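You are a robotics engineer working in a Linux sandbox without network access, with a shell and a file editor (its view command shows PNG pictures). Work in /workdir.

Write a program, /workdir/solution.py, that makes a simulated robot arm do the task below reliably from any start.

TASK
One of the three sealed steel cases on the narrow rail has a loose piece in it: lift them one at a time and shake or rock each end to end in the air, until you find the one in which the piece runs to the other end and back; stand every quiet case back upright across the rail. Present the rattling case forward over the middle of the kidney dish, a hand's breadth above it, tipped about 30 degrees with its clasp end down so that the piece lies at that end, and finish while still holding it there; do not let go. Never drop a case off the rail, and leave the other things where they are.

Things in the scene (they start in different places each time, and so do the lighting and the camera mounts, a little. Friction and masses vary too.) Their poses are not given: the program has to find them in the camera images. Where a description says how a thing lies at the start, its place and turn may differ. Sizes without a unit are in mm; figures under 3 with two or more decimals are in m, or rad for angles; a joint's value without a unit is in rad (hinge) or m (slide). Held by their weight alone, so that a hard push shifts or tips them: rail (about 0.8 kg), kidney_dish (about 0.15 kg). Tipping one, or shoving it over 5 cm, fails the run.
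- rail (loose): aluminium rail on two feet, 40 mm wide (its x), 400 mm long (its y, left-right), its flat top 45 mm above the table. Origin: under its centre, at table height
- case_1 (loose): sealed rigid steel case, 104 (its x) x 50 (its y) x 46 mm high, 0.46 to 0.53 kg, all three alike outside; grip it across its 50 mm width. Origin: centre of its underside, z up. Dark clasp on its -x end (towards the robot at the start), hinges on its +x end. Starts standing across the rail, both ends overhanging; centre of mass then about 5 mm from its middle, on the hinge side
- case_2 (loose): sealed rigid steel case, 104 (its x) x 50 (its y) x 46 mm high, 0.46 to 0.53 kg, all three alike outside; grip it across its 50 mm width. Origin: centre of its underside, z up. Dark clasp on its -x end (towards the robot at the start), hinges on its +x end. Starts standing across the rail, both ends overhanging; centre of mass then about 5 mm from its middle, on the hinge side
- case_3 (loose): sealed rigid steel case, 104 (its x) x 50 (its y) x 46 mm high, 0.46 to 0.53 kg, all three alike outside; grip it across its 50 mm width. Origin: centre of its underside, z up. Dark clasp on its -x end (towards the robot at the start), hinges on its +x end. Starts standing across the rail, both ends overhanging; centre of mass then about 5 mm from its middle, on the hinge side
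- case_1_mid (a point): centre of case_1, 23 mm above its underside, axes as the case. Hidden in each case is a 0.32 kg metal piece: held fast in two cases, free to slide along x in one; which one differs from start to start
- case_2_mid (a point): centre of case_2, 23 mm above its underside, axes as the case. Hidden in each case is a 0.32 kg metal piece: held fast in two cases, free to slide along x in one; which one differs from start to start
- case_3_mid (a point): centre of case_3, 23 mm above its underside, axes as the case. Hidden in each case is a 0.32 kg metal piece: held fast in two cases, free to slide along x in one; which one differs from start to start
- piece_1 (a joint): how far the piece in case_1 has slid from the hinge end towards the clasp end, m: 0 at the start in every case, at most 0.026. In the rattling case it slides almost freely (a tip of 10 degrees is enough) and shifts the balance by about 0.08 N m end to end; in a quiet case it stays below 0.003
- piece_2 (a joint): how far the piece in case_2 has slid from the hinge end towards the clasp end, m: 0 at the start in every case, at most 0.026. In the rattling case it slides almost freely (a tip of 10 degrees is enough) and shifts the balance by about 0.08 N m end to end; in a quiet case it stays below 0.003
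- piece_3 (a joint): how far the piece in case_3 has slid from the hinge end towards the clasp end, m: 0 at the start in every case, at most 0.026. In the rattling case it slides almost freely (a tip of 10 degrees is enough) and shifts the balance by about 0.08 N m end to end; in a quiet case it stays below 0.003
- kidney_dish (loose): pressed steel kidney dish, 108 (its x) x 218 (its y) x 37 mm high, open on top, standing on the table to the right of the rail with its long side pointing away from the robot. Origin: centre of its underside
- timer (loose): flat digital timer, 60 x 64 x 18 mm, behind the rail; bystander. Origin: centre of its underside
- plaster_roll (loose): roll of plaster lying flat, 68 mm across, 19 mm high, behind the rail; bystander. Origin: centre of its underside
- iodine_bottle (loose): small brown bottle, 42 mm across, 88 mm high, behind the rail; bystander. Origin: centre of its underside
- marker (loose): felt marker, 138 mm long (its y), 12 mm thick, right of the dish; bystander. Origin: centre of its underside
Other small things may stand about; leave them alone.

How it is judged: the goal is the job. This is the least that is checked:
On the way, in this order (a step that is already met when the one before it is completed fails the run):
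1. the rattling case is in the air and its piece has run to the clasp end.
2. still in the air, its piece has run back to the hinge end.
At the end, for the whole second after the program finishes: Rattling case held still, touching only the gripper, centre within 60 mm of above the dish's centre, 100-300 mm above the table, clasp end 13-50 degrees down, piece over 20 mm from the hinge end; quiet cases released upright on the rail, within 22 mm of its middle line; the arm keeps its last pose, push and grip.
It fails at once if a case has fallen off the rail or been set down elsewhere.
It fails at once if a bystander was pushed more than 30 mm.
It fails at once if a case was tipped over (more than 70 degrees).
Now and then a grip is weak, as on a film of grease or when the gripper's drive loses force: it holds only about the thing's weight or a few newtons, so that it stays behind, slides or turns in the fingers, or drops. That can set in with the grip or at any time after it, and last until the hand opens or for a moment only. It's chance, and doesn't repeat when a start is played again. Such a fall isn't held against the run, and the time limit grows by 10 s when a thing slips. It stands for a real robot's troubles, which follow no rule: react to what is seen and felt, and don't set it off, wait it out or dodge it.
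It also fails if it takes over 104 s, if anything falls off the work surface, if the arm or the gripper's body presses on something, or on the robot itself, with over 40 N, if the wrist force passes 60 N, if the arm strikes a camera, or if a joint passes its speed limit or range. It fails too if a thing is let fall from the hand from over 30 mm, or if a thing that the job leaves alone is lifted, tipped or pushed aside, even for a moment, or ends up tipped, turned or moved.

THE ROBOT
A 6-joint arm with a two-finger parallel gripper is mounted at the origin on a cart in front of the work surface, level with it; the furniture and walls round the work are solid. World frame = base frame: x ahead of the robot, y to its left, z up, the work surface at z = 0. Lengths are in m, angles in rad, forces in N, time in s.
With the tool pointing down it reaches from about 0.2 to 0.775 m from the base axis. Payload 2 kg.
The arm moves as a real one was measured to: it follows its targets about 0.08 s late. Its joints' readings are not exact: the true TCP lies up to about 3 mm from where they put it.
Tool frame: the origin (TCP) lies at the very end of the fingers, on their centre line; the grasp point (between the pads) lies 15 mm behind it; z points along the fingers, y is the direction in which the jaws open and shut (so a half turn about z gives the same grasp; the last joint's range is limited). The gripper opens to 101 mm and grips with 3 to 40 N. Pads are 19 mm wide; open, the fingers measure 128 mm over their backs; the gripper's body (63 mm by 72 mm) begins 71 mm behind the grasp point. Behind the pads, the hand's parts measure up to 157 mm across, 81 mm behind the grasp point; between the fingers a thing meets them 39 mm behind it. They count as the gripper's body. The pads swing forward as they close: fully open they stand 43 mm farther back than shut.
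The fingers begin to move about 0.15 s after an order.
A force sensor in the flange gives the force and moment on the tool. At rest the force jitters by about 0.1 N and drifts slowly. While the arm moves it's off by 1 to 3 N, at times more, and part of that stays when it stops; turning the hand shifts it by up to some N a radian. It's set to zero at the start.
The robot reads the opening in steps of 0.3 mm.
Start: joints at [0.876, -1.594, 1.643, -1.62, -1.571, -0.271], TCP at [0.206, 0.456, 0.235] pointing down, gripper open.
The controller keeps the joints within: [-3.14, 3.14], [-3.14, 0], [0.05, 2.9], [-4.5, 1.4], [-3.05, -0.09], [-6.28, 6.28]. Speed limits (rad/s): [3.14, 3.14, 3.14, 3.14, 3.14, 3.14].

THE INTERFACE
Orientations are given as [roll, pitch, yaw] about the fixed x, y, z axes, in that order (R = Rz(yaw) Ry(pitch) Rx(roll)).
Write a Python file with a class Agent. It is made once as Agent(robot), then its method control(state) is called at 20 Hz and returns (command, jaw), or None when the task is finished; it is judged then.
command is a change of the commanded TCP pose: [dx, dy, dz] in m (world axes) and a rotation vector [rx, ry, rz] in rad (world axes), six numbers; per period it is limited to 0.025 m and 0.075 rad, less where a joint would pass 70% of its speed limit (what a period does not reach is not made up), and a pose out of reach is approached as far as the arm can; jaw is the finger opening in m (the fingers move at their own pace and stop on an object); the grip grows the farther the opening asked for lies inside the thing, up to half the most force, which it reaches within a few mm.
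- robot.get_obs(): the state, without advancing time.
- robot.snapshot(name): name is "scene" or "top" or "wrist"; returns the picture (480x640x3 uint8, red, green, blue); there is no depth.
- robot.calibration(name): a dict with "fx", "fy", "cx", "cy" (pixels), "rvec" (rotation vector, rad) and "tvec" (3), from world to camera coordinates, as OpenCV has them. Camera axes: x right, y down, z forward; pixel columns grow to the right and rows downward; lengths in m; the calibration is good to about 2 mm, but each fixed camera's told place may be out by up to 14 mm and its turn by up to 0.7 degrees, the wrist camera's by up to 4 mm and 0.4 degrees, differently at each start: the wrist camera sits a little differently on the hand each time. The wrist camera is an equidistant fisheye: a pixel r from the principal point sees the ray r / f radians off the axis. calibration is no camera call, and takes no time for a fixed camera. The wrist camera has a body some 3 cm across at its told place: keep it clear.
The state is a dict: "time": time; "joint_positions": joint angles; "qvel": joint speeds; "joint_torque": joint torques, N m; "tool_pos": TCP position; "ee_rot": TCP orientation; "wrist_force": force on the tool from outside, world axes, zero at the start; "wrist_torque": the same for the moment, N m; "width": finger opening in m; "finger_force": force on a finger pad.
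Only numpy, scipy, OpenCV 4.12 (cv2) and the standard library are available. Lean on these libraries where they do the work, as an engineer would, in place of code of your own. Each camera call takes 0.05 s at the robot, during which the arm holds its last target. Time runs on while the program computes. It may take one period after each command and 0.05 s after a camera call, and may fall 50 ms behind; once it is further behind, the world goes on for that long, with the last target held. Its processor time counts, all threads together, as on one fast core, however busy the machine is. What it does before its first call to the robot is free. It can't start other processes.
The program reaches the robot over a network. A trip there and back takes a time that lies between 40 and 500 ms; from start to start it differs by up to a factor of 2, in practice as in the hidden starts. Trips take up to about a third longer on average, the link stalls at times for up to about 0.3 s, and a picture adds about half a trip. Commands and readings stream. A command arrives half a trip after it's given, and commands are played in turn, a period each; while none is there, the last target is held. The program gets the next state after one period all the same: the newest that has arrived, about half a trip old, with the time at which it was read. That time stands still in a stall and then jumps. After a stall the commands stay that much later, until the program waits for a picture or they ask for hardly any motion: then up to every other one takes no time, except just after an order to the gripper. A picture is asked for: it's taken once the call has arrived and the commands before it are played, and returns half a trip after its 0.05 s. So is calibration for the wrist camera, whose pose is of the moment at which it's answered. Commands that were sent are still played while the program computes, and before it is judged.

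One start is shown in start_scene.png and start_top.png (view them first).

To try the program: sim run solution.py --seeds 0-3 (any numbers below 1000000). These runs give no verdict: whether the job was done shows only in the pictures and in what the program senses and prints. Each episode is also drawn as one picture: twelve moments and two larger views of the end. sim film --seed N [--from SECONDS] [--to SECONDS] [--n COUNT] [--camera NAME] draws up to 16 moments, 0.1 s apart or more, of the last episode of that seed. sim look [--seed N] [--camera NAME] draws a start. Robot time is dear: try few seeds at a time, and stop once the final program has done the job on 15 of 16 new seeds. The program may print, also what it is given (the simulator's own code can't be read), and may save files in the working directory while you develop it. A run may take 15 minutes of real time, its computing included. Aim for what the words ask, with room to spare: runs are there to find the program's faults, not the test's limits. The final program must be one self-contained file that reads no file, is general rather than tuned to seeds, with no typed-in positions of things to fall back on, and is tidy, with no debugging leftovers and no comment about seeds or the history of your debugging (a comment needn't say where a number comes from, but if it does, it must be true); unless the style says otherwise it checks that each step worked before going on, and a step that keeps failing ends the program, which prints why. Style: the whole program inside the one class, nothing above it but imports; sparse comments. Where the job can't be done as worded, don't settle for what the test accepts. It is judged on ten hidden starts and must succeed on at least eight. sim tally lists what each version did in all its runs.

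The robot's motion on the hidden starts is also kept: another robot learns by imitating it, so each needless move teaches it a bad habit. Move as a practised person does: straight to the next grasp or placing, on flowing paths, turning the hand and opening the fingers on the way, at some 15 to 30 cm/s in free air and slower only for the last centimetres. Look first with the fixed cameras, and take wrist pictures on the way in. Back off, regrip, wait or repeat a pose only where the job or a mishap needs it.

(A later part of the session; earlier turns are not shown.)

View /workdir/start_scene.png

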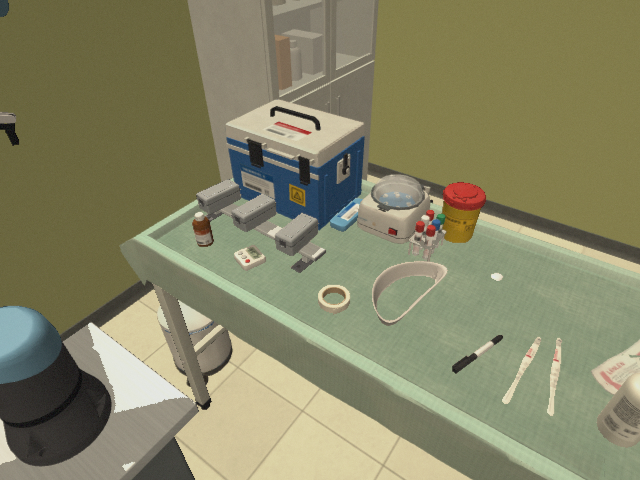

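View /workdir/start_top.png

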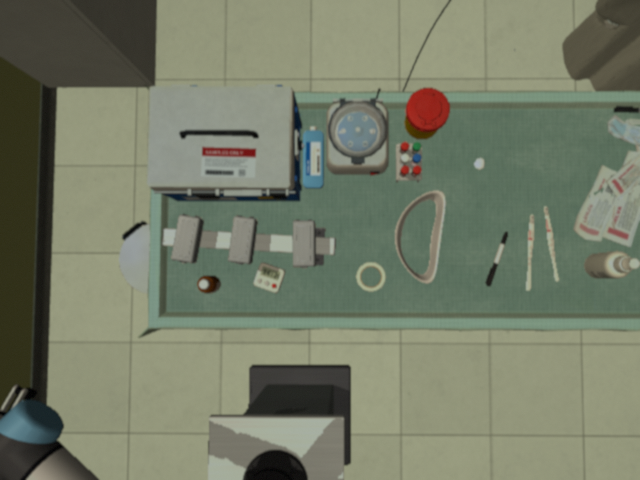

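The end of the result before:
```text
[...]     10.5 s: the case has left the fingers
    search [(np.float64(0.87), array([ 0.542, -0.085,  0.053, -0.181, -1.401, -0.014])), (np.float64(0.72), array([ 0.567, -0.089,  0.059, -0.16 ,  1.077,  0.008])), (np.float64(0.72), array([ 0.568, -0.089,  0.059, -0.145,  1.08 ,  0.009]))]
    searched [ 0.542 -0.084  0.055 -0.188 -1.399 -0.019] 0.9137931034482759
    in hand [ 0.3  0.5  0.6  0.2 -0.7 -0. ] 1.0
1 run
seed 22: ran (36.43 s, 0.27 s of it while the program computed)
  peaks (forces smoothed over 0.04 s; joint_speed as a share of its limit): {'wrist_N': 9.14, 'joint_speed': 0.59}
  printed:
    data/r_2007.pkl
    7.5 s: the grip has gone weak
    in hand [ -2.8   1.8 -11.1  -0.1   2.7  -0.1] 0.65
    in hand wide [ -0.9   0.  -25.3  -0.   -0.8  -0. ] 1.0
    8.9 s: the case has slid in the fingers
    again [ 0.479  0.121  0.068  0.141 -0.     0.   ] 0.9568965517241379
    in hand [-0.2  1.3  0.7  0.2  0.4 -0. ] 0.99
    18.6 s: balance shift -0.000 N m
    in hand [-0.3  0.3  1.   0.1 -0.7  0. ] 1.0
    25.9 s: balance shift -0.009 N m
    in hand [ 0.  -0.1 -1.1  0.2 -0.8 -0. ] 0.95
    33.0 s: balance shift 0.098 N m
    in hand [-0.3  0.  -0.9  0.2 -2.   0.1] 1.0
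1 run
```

```bash
cd /workdir; sim film --seed 3 --from 10 --to 21 --n 16 --camera scene; python3 plot.py data/r_1933.pkl data/r_1961.pkl data/r_1984.pkl data/r_2007.pkl; ls -t pics | head -6
```

View /workdir/a.png

```text
picture: /workdir/pics/part_2_3.png
part_2_3.png
film_34_22.png
film_33_3.png
film_32_21.png
film_31_20.png
film_30_15.png
```

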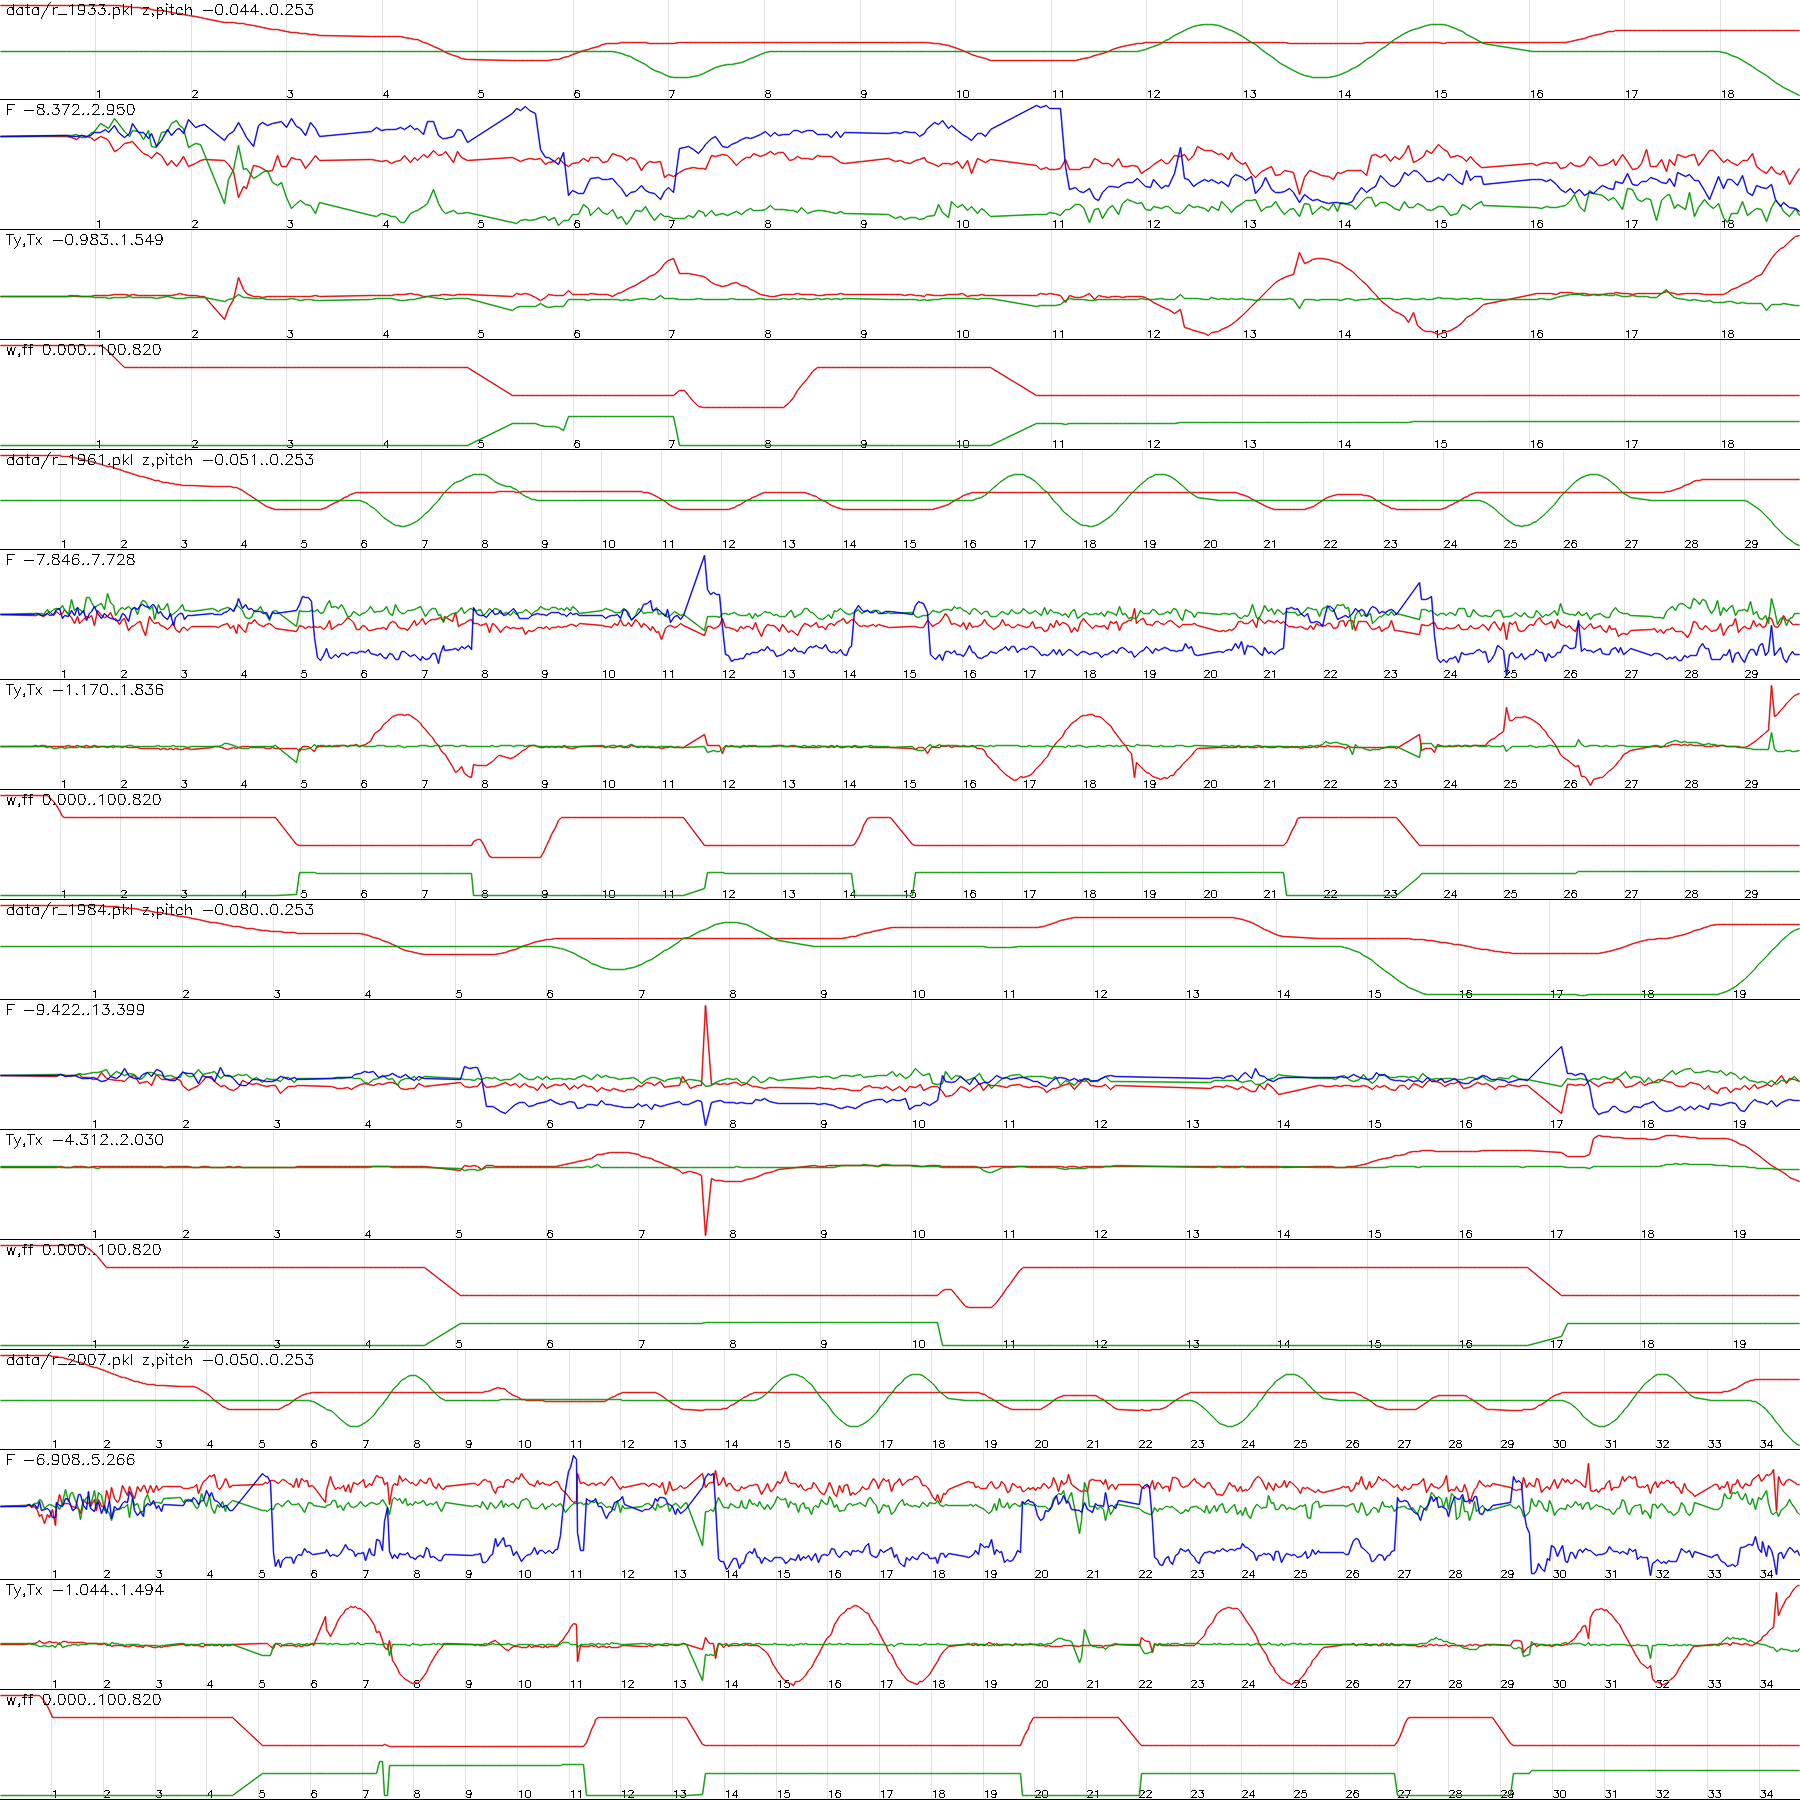

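View /workdir/pics/film_33_3.png

```bash
cd /workdir; sed -n 1,345p solution.py
```

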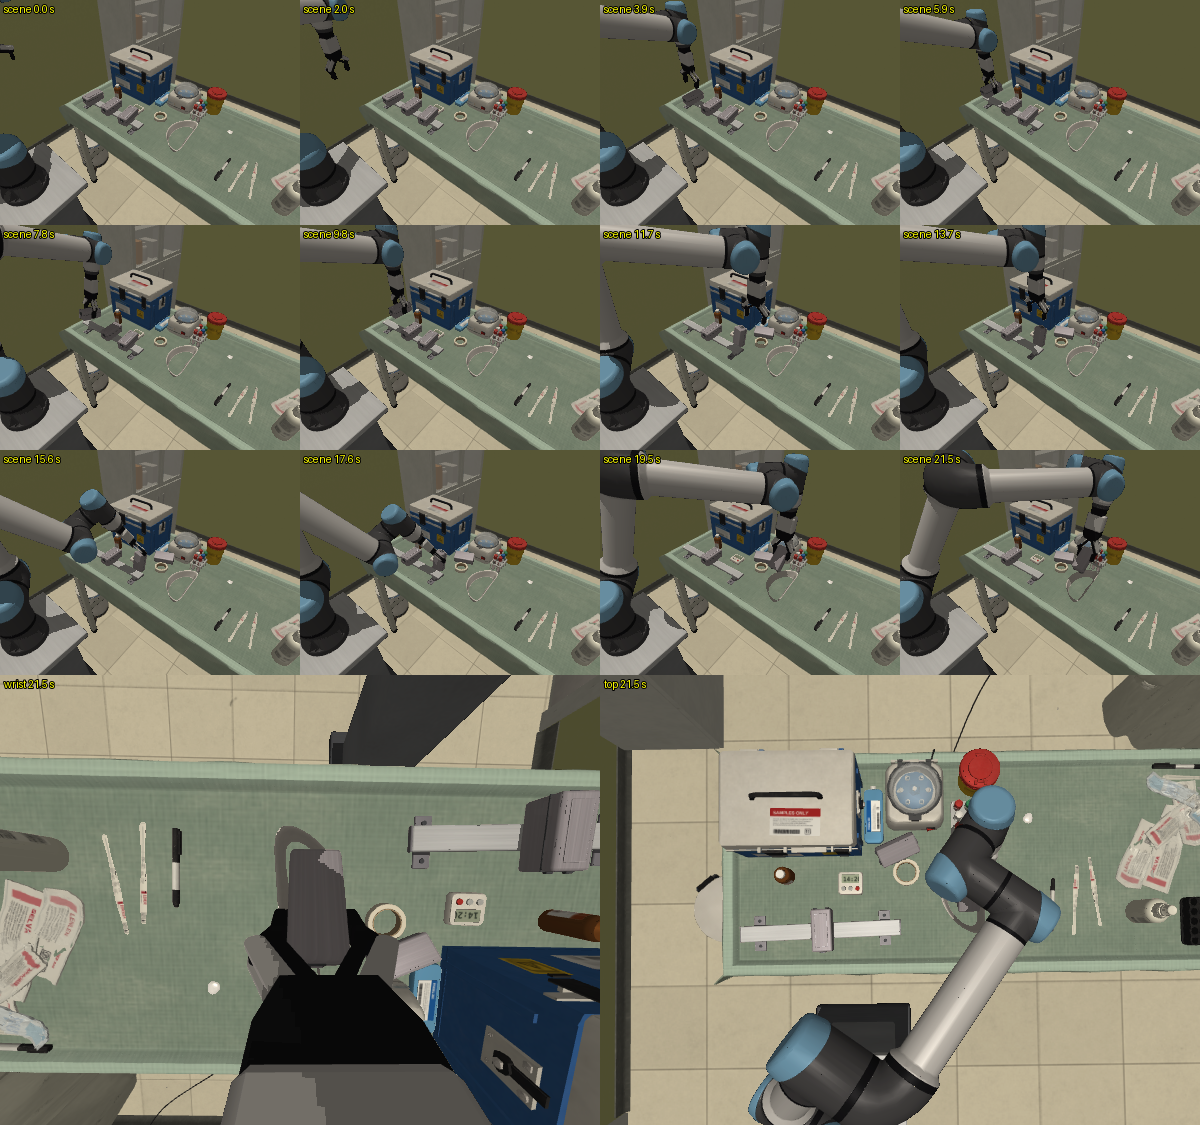

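```text
from itertools import combinations, product
from types import SimpleNamespace

import cv2
import numpy as np
from scipy.interpolate import make_smoothing_spline
from scipy.optimize import least_squares
from scipy.spatial.transform import Rotation as Rot


class Agent:
    """Rocks the cases in turn, feels the loose piece in the wrist moment and presents that case over the dish.

    A pose is [x, y, z, yaw, pitch, roll] of a case's centre; negative pitch is clasp end down.
    The hand's pose is that of a case gripped squarely, with the wrist camera over the clasp end.
    """

    DT = 0.05
    HALF = np.array([0.052, 0.025, 0.023])
    ROUND = 0.004
    REST_Z = 0.045 + 0.023
    TIP = 0.018
    OPEN, SHUT = 0.078, 0.038
    FIRM = 17.0
    LIFT = 0.06
    ROCK = np.radians(17)
    SHOW_Z, SHOW_PITCH = 0.17, np.radians(-30)
    PITCH_RANGE = (-0.6, 0.2)
    TRIES = 8
    CELL = 0.002
    # How far a fit may stray from its guess.
    UPRIGHT = np.array([0.02, 0.02, 1e-4, 0.2, 1e-4, 1e-4])
    LEANING = np.array([0.02, 0.02, 0.01, 0.2, 0.3, 0.05])
    PINCHED = np.array([0.01, 0.01, 0.01, 0.05, 0.2, 0.02])
    NEARBY = (0.005, 0.004, 0.003, 0.002, 0.002)

    class Failure(Exception):
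        pass

    class Slip(Exception):
        pass

    def __init__(self, robot):
        self.robot = robot
        self.jaw = self.OPEN
        self.grip = None
        self.speed = np.zeros(6)
        self.history = []
        self.job = self.run()

    def control(self, state):
        self.note(state)
        try:
            return next(self.job), self.jaw
        except StopIteration:
            return None
        except self.Failure as why:
            print("stopped:", why)
            return None

    def note(self, state):
        self.state = state
        if not self.history or state["time"] > self.history[-1]["time"]:
            self.history.append(state)

    # The job

    def run(self):
        self.pose = self.measured(self.state)
        self.mount = self.wrist_mount()
        view = self.look("top")
        rough, self.dish = self.find_cases(view), self.find_dish(view)
        yield from self.glide((rough[0] + self.up(0.08), 2.6, 0))
        view = yield from self.wrist_look()
        seen, match = self.locate(view, rough[0], wide=True)
        if match < 0.6:
            raise self.Failure("the wrist camera does not find the first case")
        shift = (seen - rough[0]) * [1, 1, 0, 0, 0, 0]
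        self.dish += shift[:2]
        self.cases = [SimpleNamespace(home=p + shift, pose=p + shift, known=False, rattles=None,
                                      touched=False, tipped=False) for p in rough]
        self.update_cases(view)
        for _ in range(2):
            for case in self.cases:
                case.rattles = None
                yield from self.handle(case)
                if case.rattles:
                    return
        raise self.Failure("none of the cases rattles")

    def handle(self, case):
        """Ends with the case held over the dish if it rattles, and standing on the rail if not."""
        for _ in range(self.TRIES):
            try:
                if self.grip:
                    yield from self.rescue(case)
                if not case.known:
                    yield from self.find_again(case)
                if case.rattles is False and self.on_rail(case, 0.008):
                    return
                yield from self.grasp(case)
                if case.rattles is None and self.on_rail(case, 0.012):
                    yield from self.test(case)
                else:
                    yield from self.lift()
                if case.rattles and not self.grip.slid:
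                    yield from self.present()
                    return
                yield from self.put_back(case)
                if case.rattles is False and case.known:
                    return
            except self.Slip as what:
                print(f"{self.state['time']:.1f} s: {what}")
        raise self.Failure("the case keeps slipping")

    def on_rail(self, case, margin):
        off = self.relative(case.home, case.pose)
        return abs(off[0]) < margin and abs(off[1]) < 0.025 and abs(off[2]) < 0.005 and abs(off[3]) < 0.35

    def grasp(self, case):
        hand = case.pose.copy()
        hand[4] = np.clip(hand[4], *self.PITCH_RANGE)
        fallen = hand[2] < self.REST_Z - 0.005
        if fallen:
            hand[2] += 0.006 + 0.015 * abs(hand[4] - case.pose[4])
        case.touched, case.known = True, False
        yield from self.glide(*self.route(hand, self.REST_Z + 0.05, 0.05 if fallen else 0.15),
                              watch=self.watch_path(self.force()))
        unloaded = self.force()
        self.jaw = self.SHUT
        yield from self.wait(0.2)
        view = self.look("wrist")
        held = self.relative(hand, case.pose)
        seen = self.fit(view, self.compose(view["hand"], held), self.PINCHED, self.NEARBY)[0]
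        firm = yield from self.until(lambda: self.state["finger_force"] > self.FIRM, 1.2)
        if not firm or not 0.044 < self.state["width"] < 0.054:
            yield from self.release()
            raise self.Slip("no firm grip on the case")
        self.grip = SimpleNamespace(held=held, seen=self.relative(view["hand"], seen), fallen=fallen, slid=False,
                                    sag=0.0, width=self.state["width"], z=hand[2], unloaded=unloaded,
                                    since=len(self.history))

    def lift(self):
        top = self.pose.copy()
        top[2] = self.REST_Z + self.LIFT
        yield from self.glide((top, 0.8 * (top[2] - self.pose[2]) / self.LIFT, 0), watch=self.watch_lift)

    def test(self, case):
        top = self.pose + self.up(self.LIFT)
        # Swinging about a point above the case keeps the piece over the rail and the hand clear of things beyond.
        swing = self.ROCK * np.array([-0.03 * np.cos(top[3]), -0.03 * np.sin(top[3]), 0, 0, 1, 0])
        legs = [(top, 0.8, 0)]
        for _ in range(2):
            overlap = 0.1 if legs else 0
            if case.tipped:
                legs += [(top + swing, 0.75, overlap), (top - swing, 1.2, 0)]
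            else:
                legs += [(top - swing, 0.75, overlap)]
            first = len(self.history)
            for command in self.glide(*legs, (top + swing, 1.2, 0), (top, 0.75, 0), watch=self.watch_lift):
                case.tipped |= self.pose[4] < -0.05
                yield command
            view = yield from self.wrist_look()
            self.update_cases(view)
            slid = self.has_slid(view)
            if abs(self.grip.held[0]) > 0.004 or abs(self.grip.held[4]) > 0.12:
                return
            shift = self.balance_shift(self.history[first:])
            print(f"{self.state['time']:.1f} s: balance shift {shift:.3f} N m")
            if not 0.032 < shift < 0.05:
                case.rattles = bool(shift > 0.04)
            if slid or case.rattles is not None:
                return
            legs = []

    def balance_shift(self, states):
        """How far the moment steps aside as the clasp end dips and back as the hinge end dips."""
        poses = np.array([self.measured(s) for s in states])
        time, pitch = np.array([s["time"] for s in states]), poses[:, 4]
        moment = np.array([s["wrist_torque"] for s in states]) @ [-np.sin(self.pose[3]), np.cos(self.pose[3]), 0]
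        smooth = make_smoothing_spline(time, pitch, lam=1e-4)
        low = pitch.argmin()
        begin = np.argmax(pitch > 0.16 if pitch[:low].max() > 0.2 else poses[:, 2] > self.grip.z + 0.005)
        out = time >= time[np.argmax(pitch < -0.16)]
        back = time >= time[low + np.argmax(pitch[low:] > 0.16)]
        at_clasp = out & ~back & (pitch < 0.06)
        at_hinge = (time >= time[begin]) & ~out & (pitch > -0.06) | back
        # The other columns take up the hand's weight, the sensor's error in motion and inertia.
        A = np.c_[at_hinge, np.ones_like(time), np.sin(pitch), smooth(time, 1), smooth(time, 2)]
        A, b = A[at_clasp | at_hinge], moment[at_clasp | at_hinge]
        return least_squares(lambda x: A @ x - b, np.linalg.lstsq(A, b)[0], loss="soft_l1", f_scale=0.02).x[0]

    def present(self):
        goal = np.r_[self.dish, self.SHOW_Z, 0, self.SHOW_PITCH, 0]
        hand = self.hand_for(goal)
        time = 0.7 + np.linalg.norm(hand[:2] - self.pose[:2]) / 0.27
        raised = self.pose + self.up(hand[2] - self.pose[2])
        yield from self.glide((raised, 0.7, 0), (np.r_[hand[:4], self.pose[4:]], time, 0.65), (hand, 1.1, 1.0),
                              watch=self.watch_hold)
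        for _ in range(3):
            view = yield from self.wrist_look()
            if not self.has_slid(view):
                return
            yield from self.glide((self.hand_for(goal), 0.8, 0), watch=self.watch_hold)
        raise self.Slip("the case keeps sliding in the fingers")

    def put_back(self, case):
        hand = self.hand_for(case.home)
        hand[4], hand[5] = np.clip(hand[4], *self.PITCH_RANGE), 0
        placed = self.compose(hand, self.grip.held)
        hand[:3] += case.home[:3] - placed[:3]
        hand[2] += 0.02 * np.tan(abs(placed[4])) + self.HALF[2] * (1 / np.cos(placed[4]) - 1)
        exact = not (self.grip.slid or self.grip.fallen)
        hand[2] += 0.001 + self.grip.sag if exact else 0.007
        yield from self.glide(*self.route(hand, hand[2] + self.LIFT - 0.01, 0.12), watch=self.watch_hold)
        if not exact:
            yield from self.feel_down(0.015)
        case.pose, case.known = case.home.copy(), exact
        yield from self.release()

    def feel_down(self, depth):
        """Creeps down until the rail takes the case's weight."""
        hanging = min(self.force()[2], self.grip.unloaded[2] - 1)
        for _ in range(round(depth / 0.0003)):
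            if self.state["wrist_force"][2] > hanging + 4:
                yield self.step(self.pose + self.up(self.measured(self.state)[2] - self.pose[2]))
                return
            yield self.step(self.pose - self.up(0.0003))
            self.watch_hold()

    def release(self):
        self.jaw, self.grip = self.OPEN, None
        if not (yield from self.until(lambda: self.state["width"] > 0.056, 2.0)):
            raise self.Failure("the fingers do not open")

    # Mishaps

    def force(self):
        return np.median([s["wrist_force"] for s in self.history[-4:]], axis=0)

    def dropped(self):
        return self.state["width"] < self.grip.width - 0.003

    def watch_hold(self):
        if self.dropped():
            raise self.Slip("the case has left the fingers")

    def watch_lift(self):
        self.watch_hold()
        if max(s["finger_force"] for s in self.history[-2:]) < self.FIRM:
            raise self.Slip("the grip has gone weak")
        risen = self.measured(self.history[max(self.grip.since - 1, len(self.history) - 4)])[2] - self.grip.z
        if 0.002 < risen < 0.04 and self.force()[2] > self.grip.unloaded[2] - 2.0:
            raise self.Slip("the case does not come along")

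    def watch_path(self, free):
        def watch():
            if self.state["wrist_force"][2] - free[2] > 12:
                raise self.Slip("the fingers have met something")
        return watch

    def has_slid(self, view):
        """Compares the case's place in the hand with the last one known, and keeps track of it."""
        self.watch_hold()
        grip, hand = self.grip, view["hand"]
        pose, match = self.fit(view, self.compose(hand, grip.seen), self.PINCHED, self.NEARBY)
        print('in hand', ((self.relative(hand, pose) - grip.seen) * [1000, 1000, 1000, 57, 57, 57]).round(1), round(match, 2))
        if match < 0.85:
            for drop, pitch in product((0, 0.012, 0.024), np.arange(-0.75, 0.8, 0.25)):
                guess = self.compose(hand, np.array([0, grip.seen[1], -drop, 0, pitch, 0]))
                other = self.fit(view, self.fit(view, guess, self.PINCHED)[0], self.PINCHED, self.NEARBY)
                if other[1] > match + 0.03:
                    pose, match = other
        seen = self.relative(hand, pose)
        change = (seen - grip.seen) * [1, 0, 1, 0, 1, 0]
        if np.all(abs(change[[0, 2, 4]]) < [0.003, 0.003, 0.07]):
            grip.sag = max(0, -change[2])
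            return False
        print('in hand wide', (change * [1000, 1000, 1000, 57, 57, 57]).round(1), round(match, 2))
        print(f"{self.state['time']:.1f} s: the case has slid in the fingers")
        grip.held, grip.seen, grip.slid = grip.held + change, seen, True
        return True

    def rescue(self, case):
        """Stands a loosely held case back on the rail, or opens the hand if it is empty."""
        case.pose[:2] = self.measured(self.state)[:2]
        empty = self.dropped()
        if empty:
            self.jaw = self.OPEN
        if self.speed[2] > -0.02:
            for share in (0.7, 0.5, 0.3):
                yield self.step(self.pose + share * self.speed * self.DT)
        yield from self.move(np.r_[self.pose[:2], max(self.pose[2], self.REST_Z + self.LIFT), self.pose[3], 0, 0])
        if empty or (yield from self.until(self.dropped, 0.2)):
            yield from self.release()
        else:
            self.has_slid((yield from self.wrist_look()))
            yield from self.put_back(case)

    def find_again(self, case):
        near, yaw, low = case.pose[:2], case.home[3], self.REST_Z + self.LIFT
        match = 0
        if np.linalg.norm(near - case.home[:2]) < 0.03:
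            yield from self.glide(*self.route(np.r_[near, low, yaw, 0, 0], low, 0.2))
            view = yield from self.wrist_look()
            case.pose, match = self.locate(view, case.home, wide=True)
            print('again', case.pose.round(3), match)
        if match < 0.72:
            yield from self.glide(*self.route(np.r_[near, low + 0.08, yaw, 0, 0], low + 0.08, 0.2))
            view = yield from self.wrist_look()
            pose, spread = self.search(view, self.pose, [c.pose for c in self.cases if c is not case])
            yield from self.move(np.r_[pose[:2], low, pose[3], 0, 0])
            view = yield from self.wrist_look()
            case.pose, match = self.fit(view, pose, spread)
            print('searched', case.pose.round(3), match)
            if match < 0.5:
                case.pose = np.r_[near, case.home[2:]]
                raise self.Slip("the case is not to be seen")
        case.known = True
        if not case.touched:
            case.home = case.pose.copy()
        self.update_cases(view)

    def update_cases(self, view):
        for case in self.cases:
            if not case.touched:
                pose, match = self.locate(view, case.pose)
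                case.known = match > 0.6
                if case.known:
                    case.pose, case.home = pose, pose.copy()

    # Motion

    @staticmethod
    def up(height):
        return np.array([0, 0, height, 0, 0, 0])

    @staticmethod
    def turn(pose):
        return Rot.from_euler("ZYX", pose[3:])

    def compose(self, frame, pose):
        turn = self.turn(frame)
        return np.r_[frame[:3] + turn.apply(pose[:3]), (turn * self.turn(pose)).as_euler("ZYX")]
```

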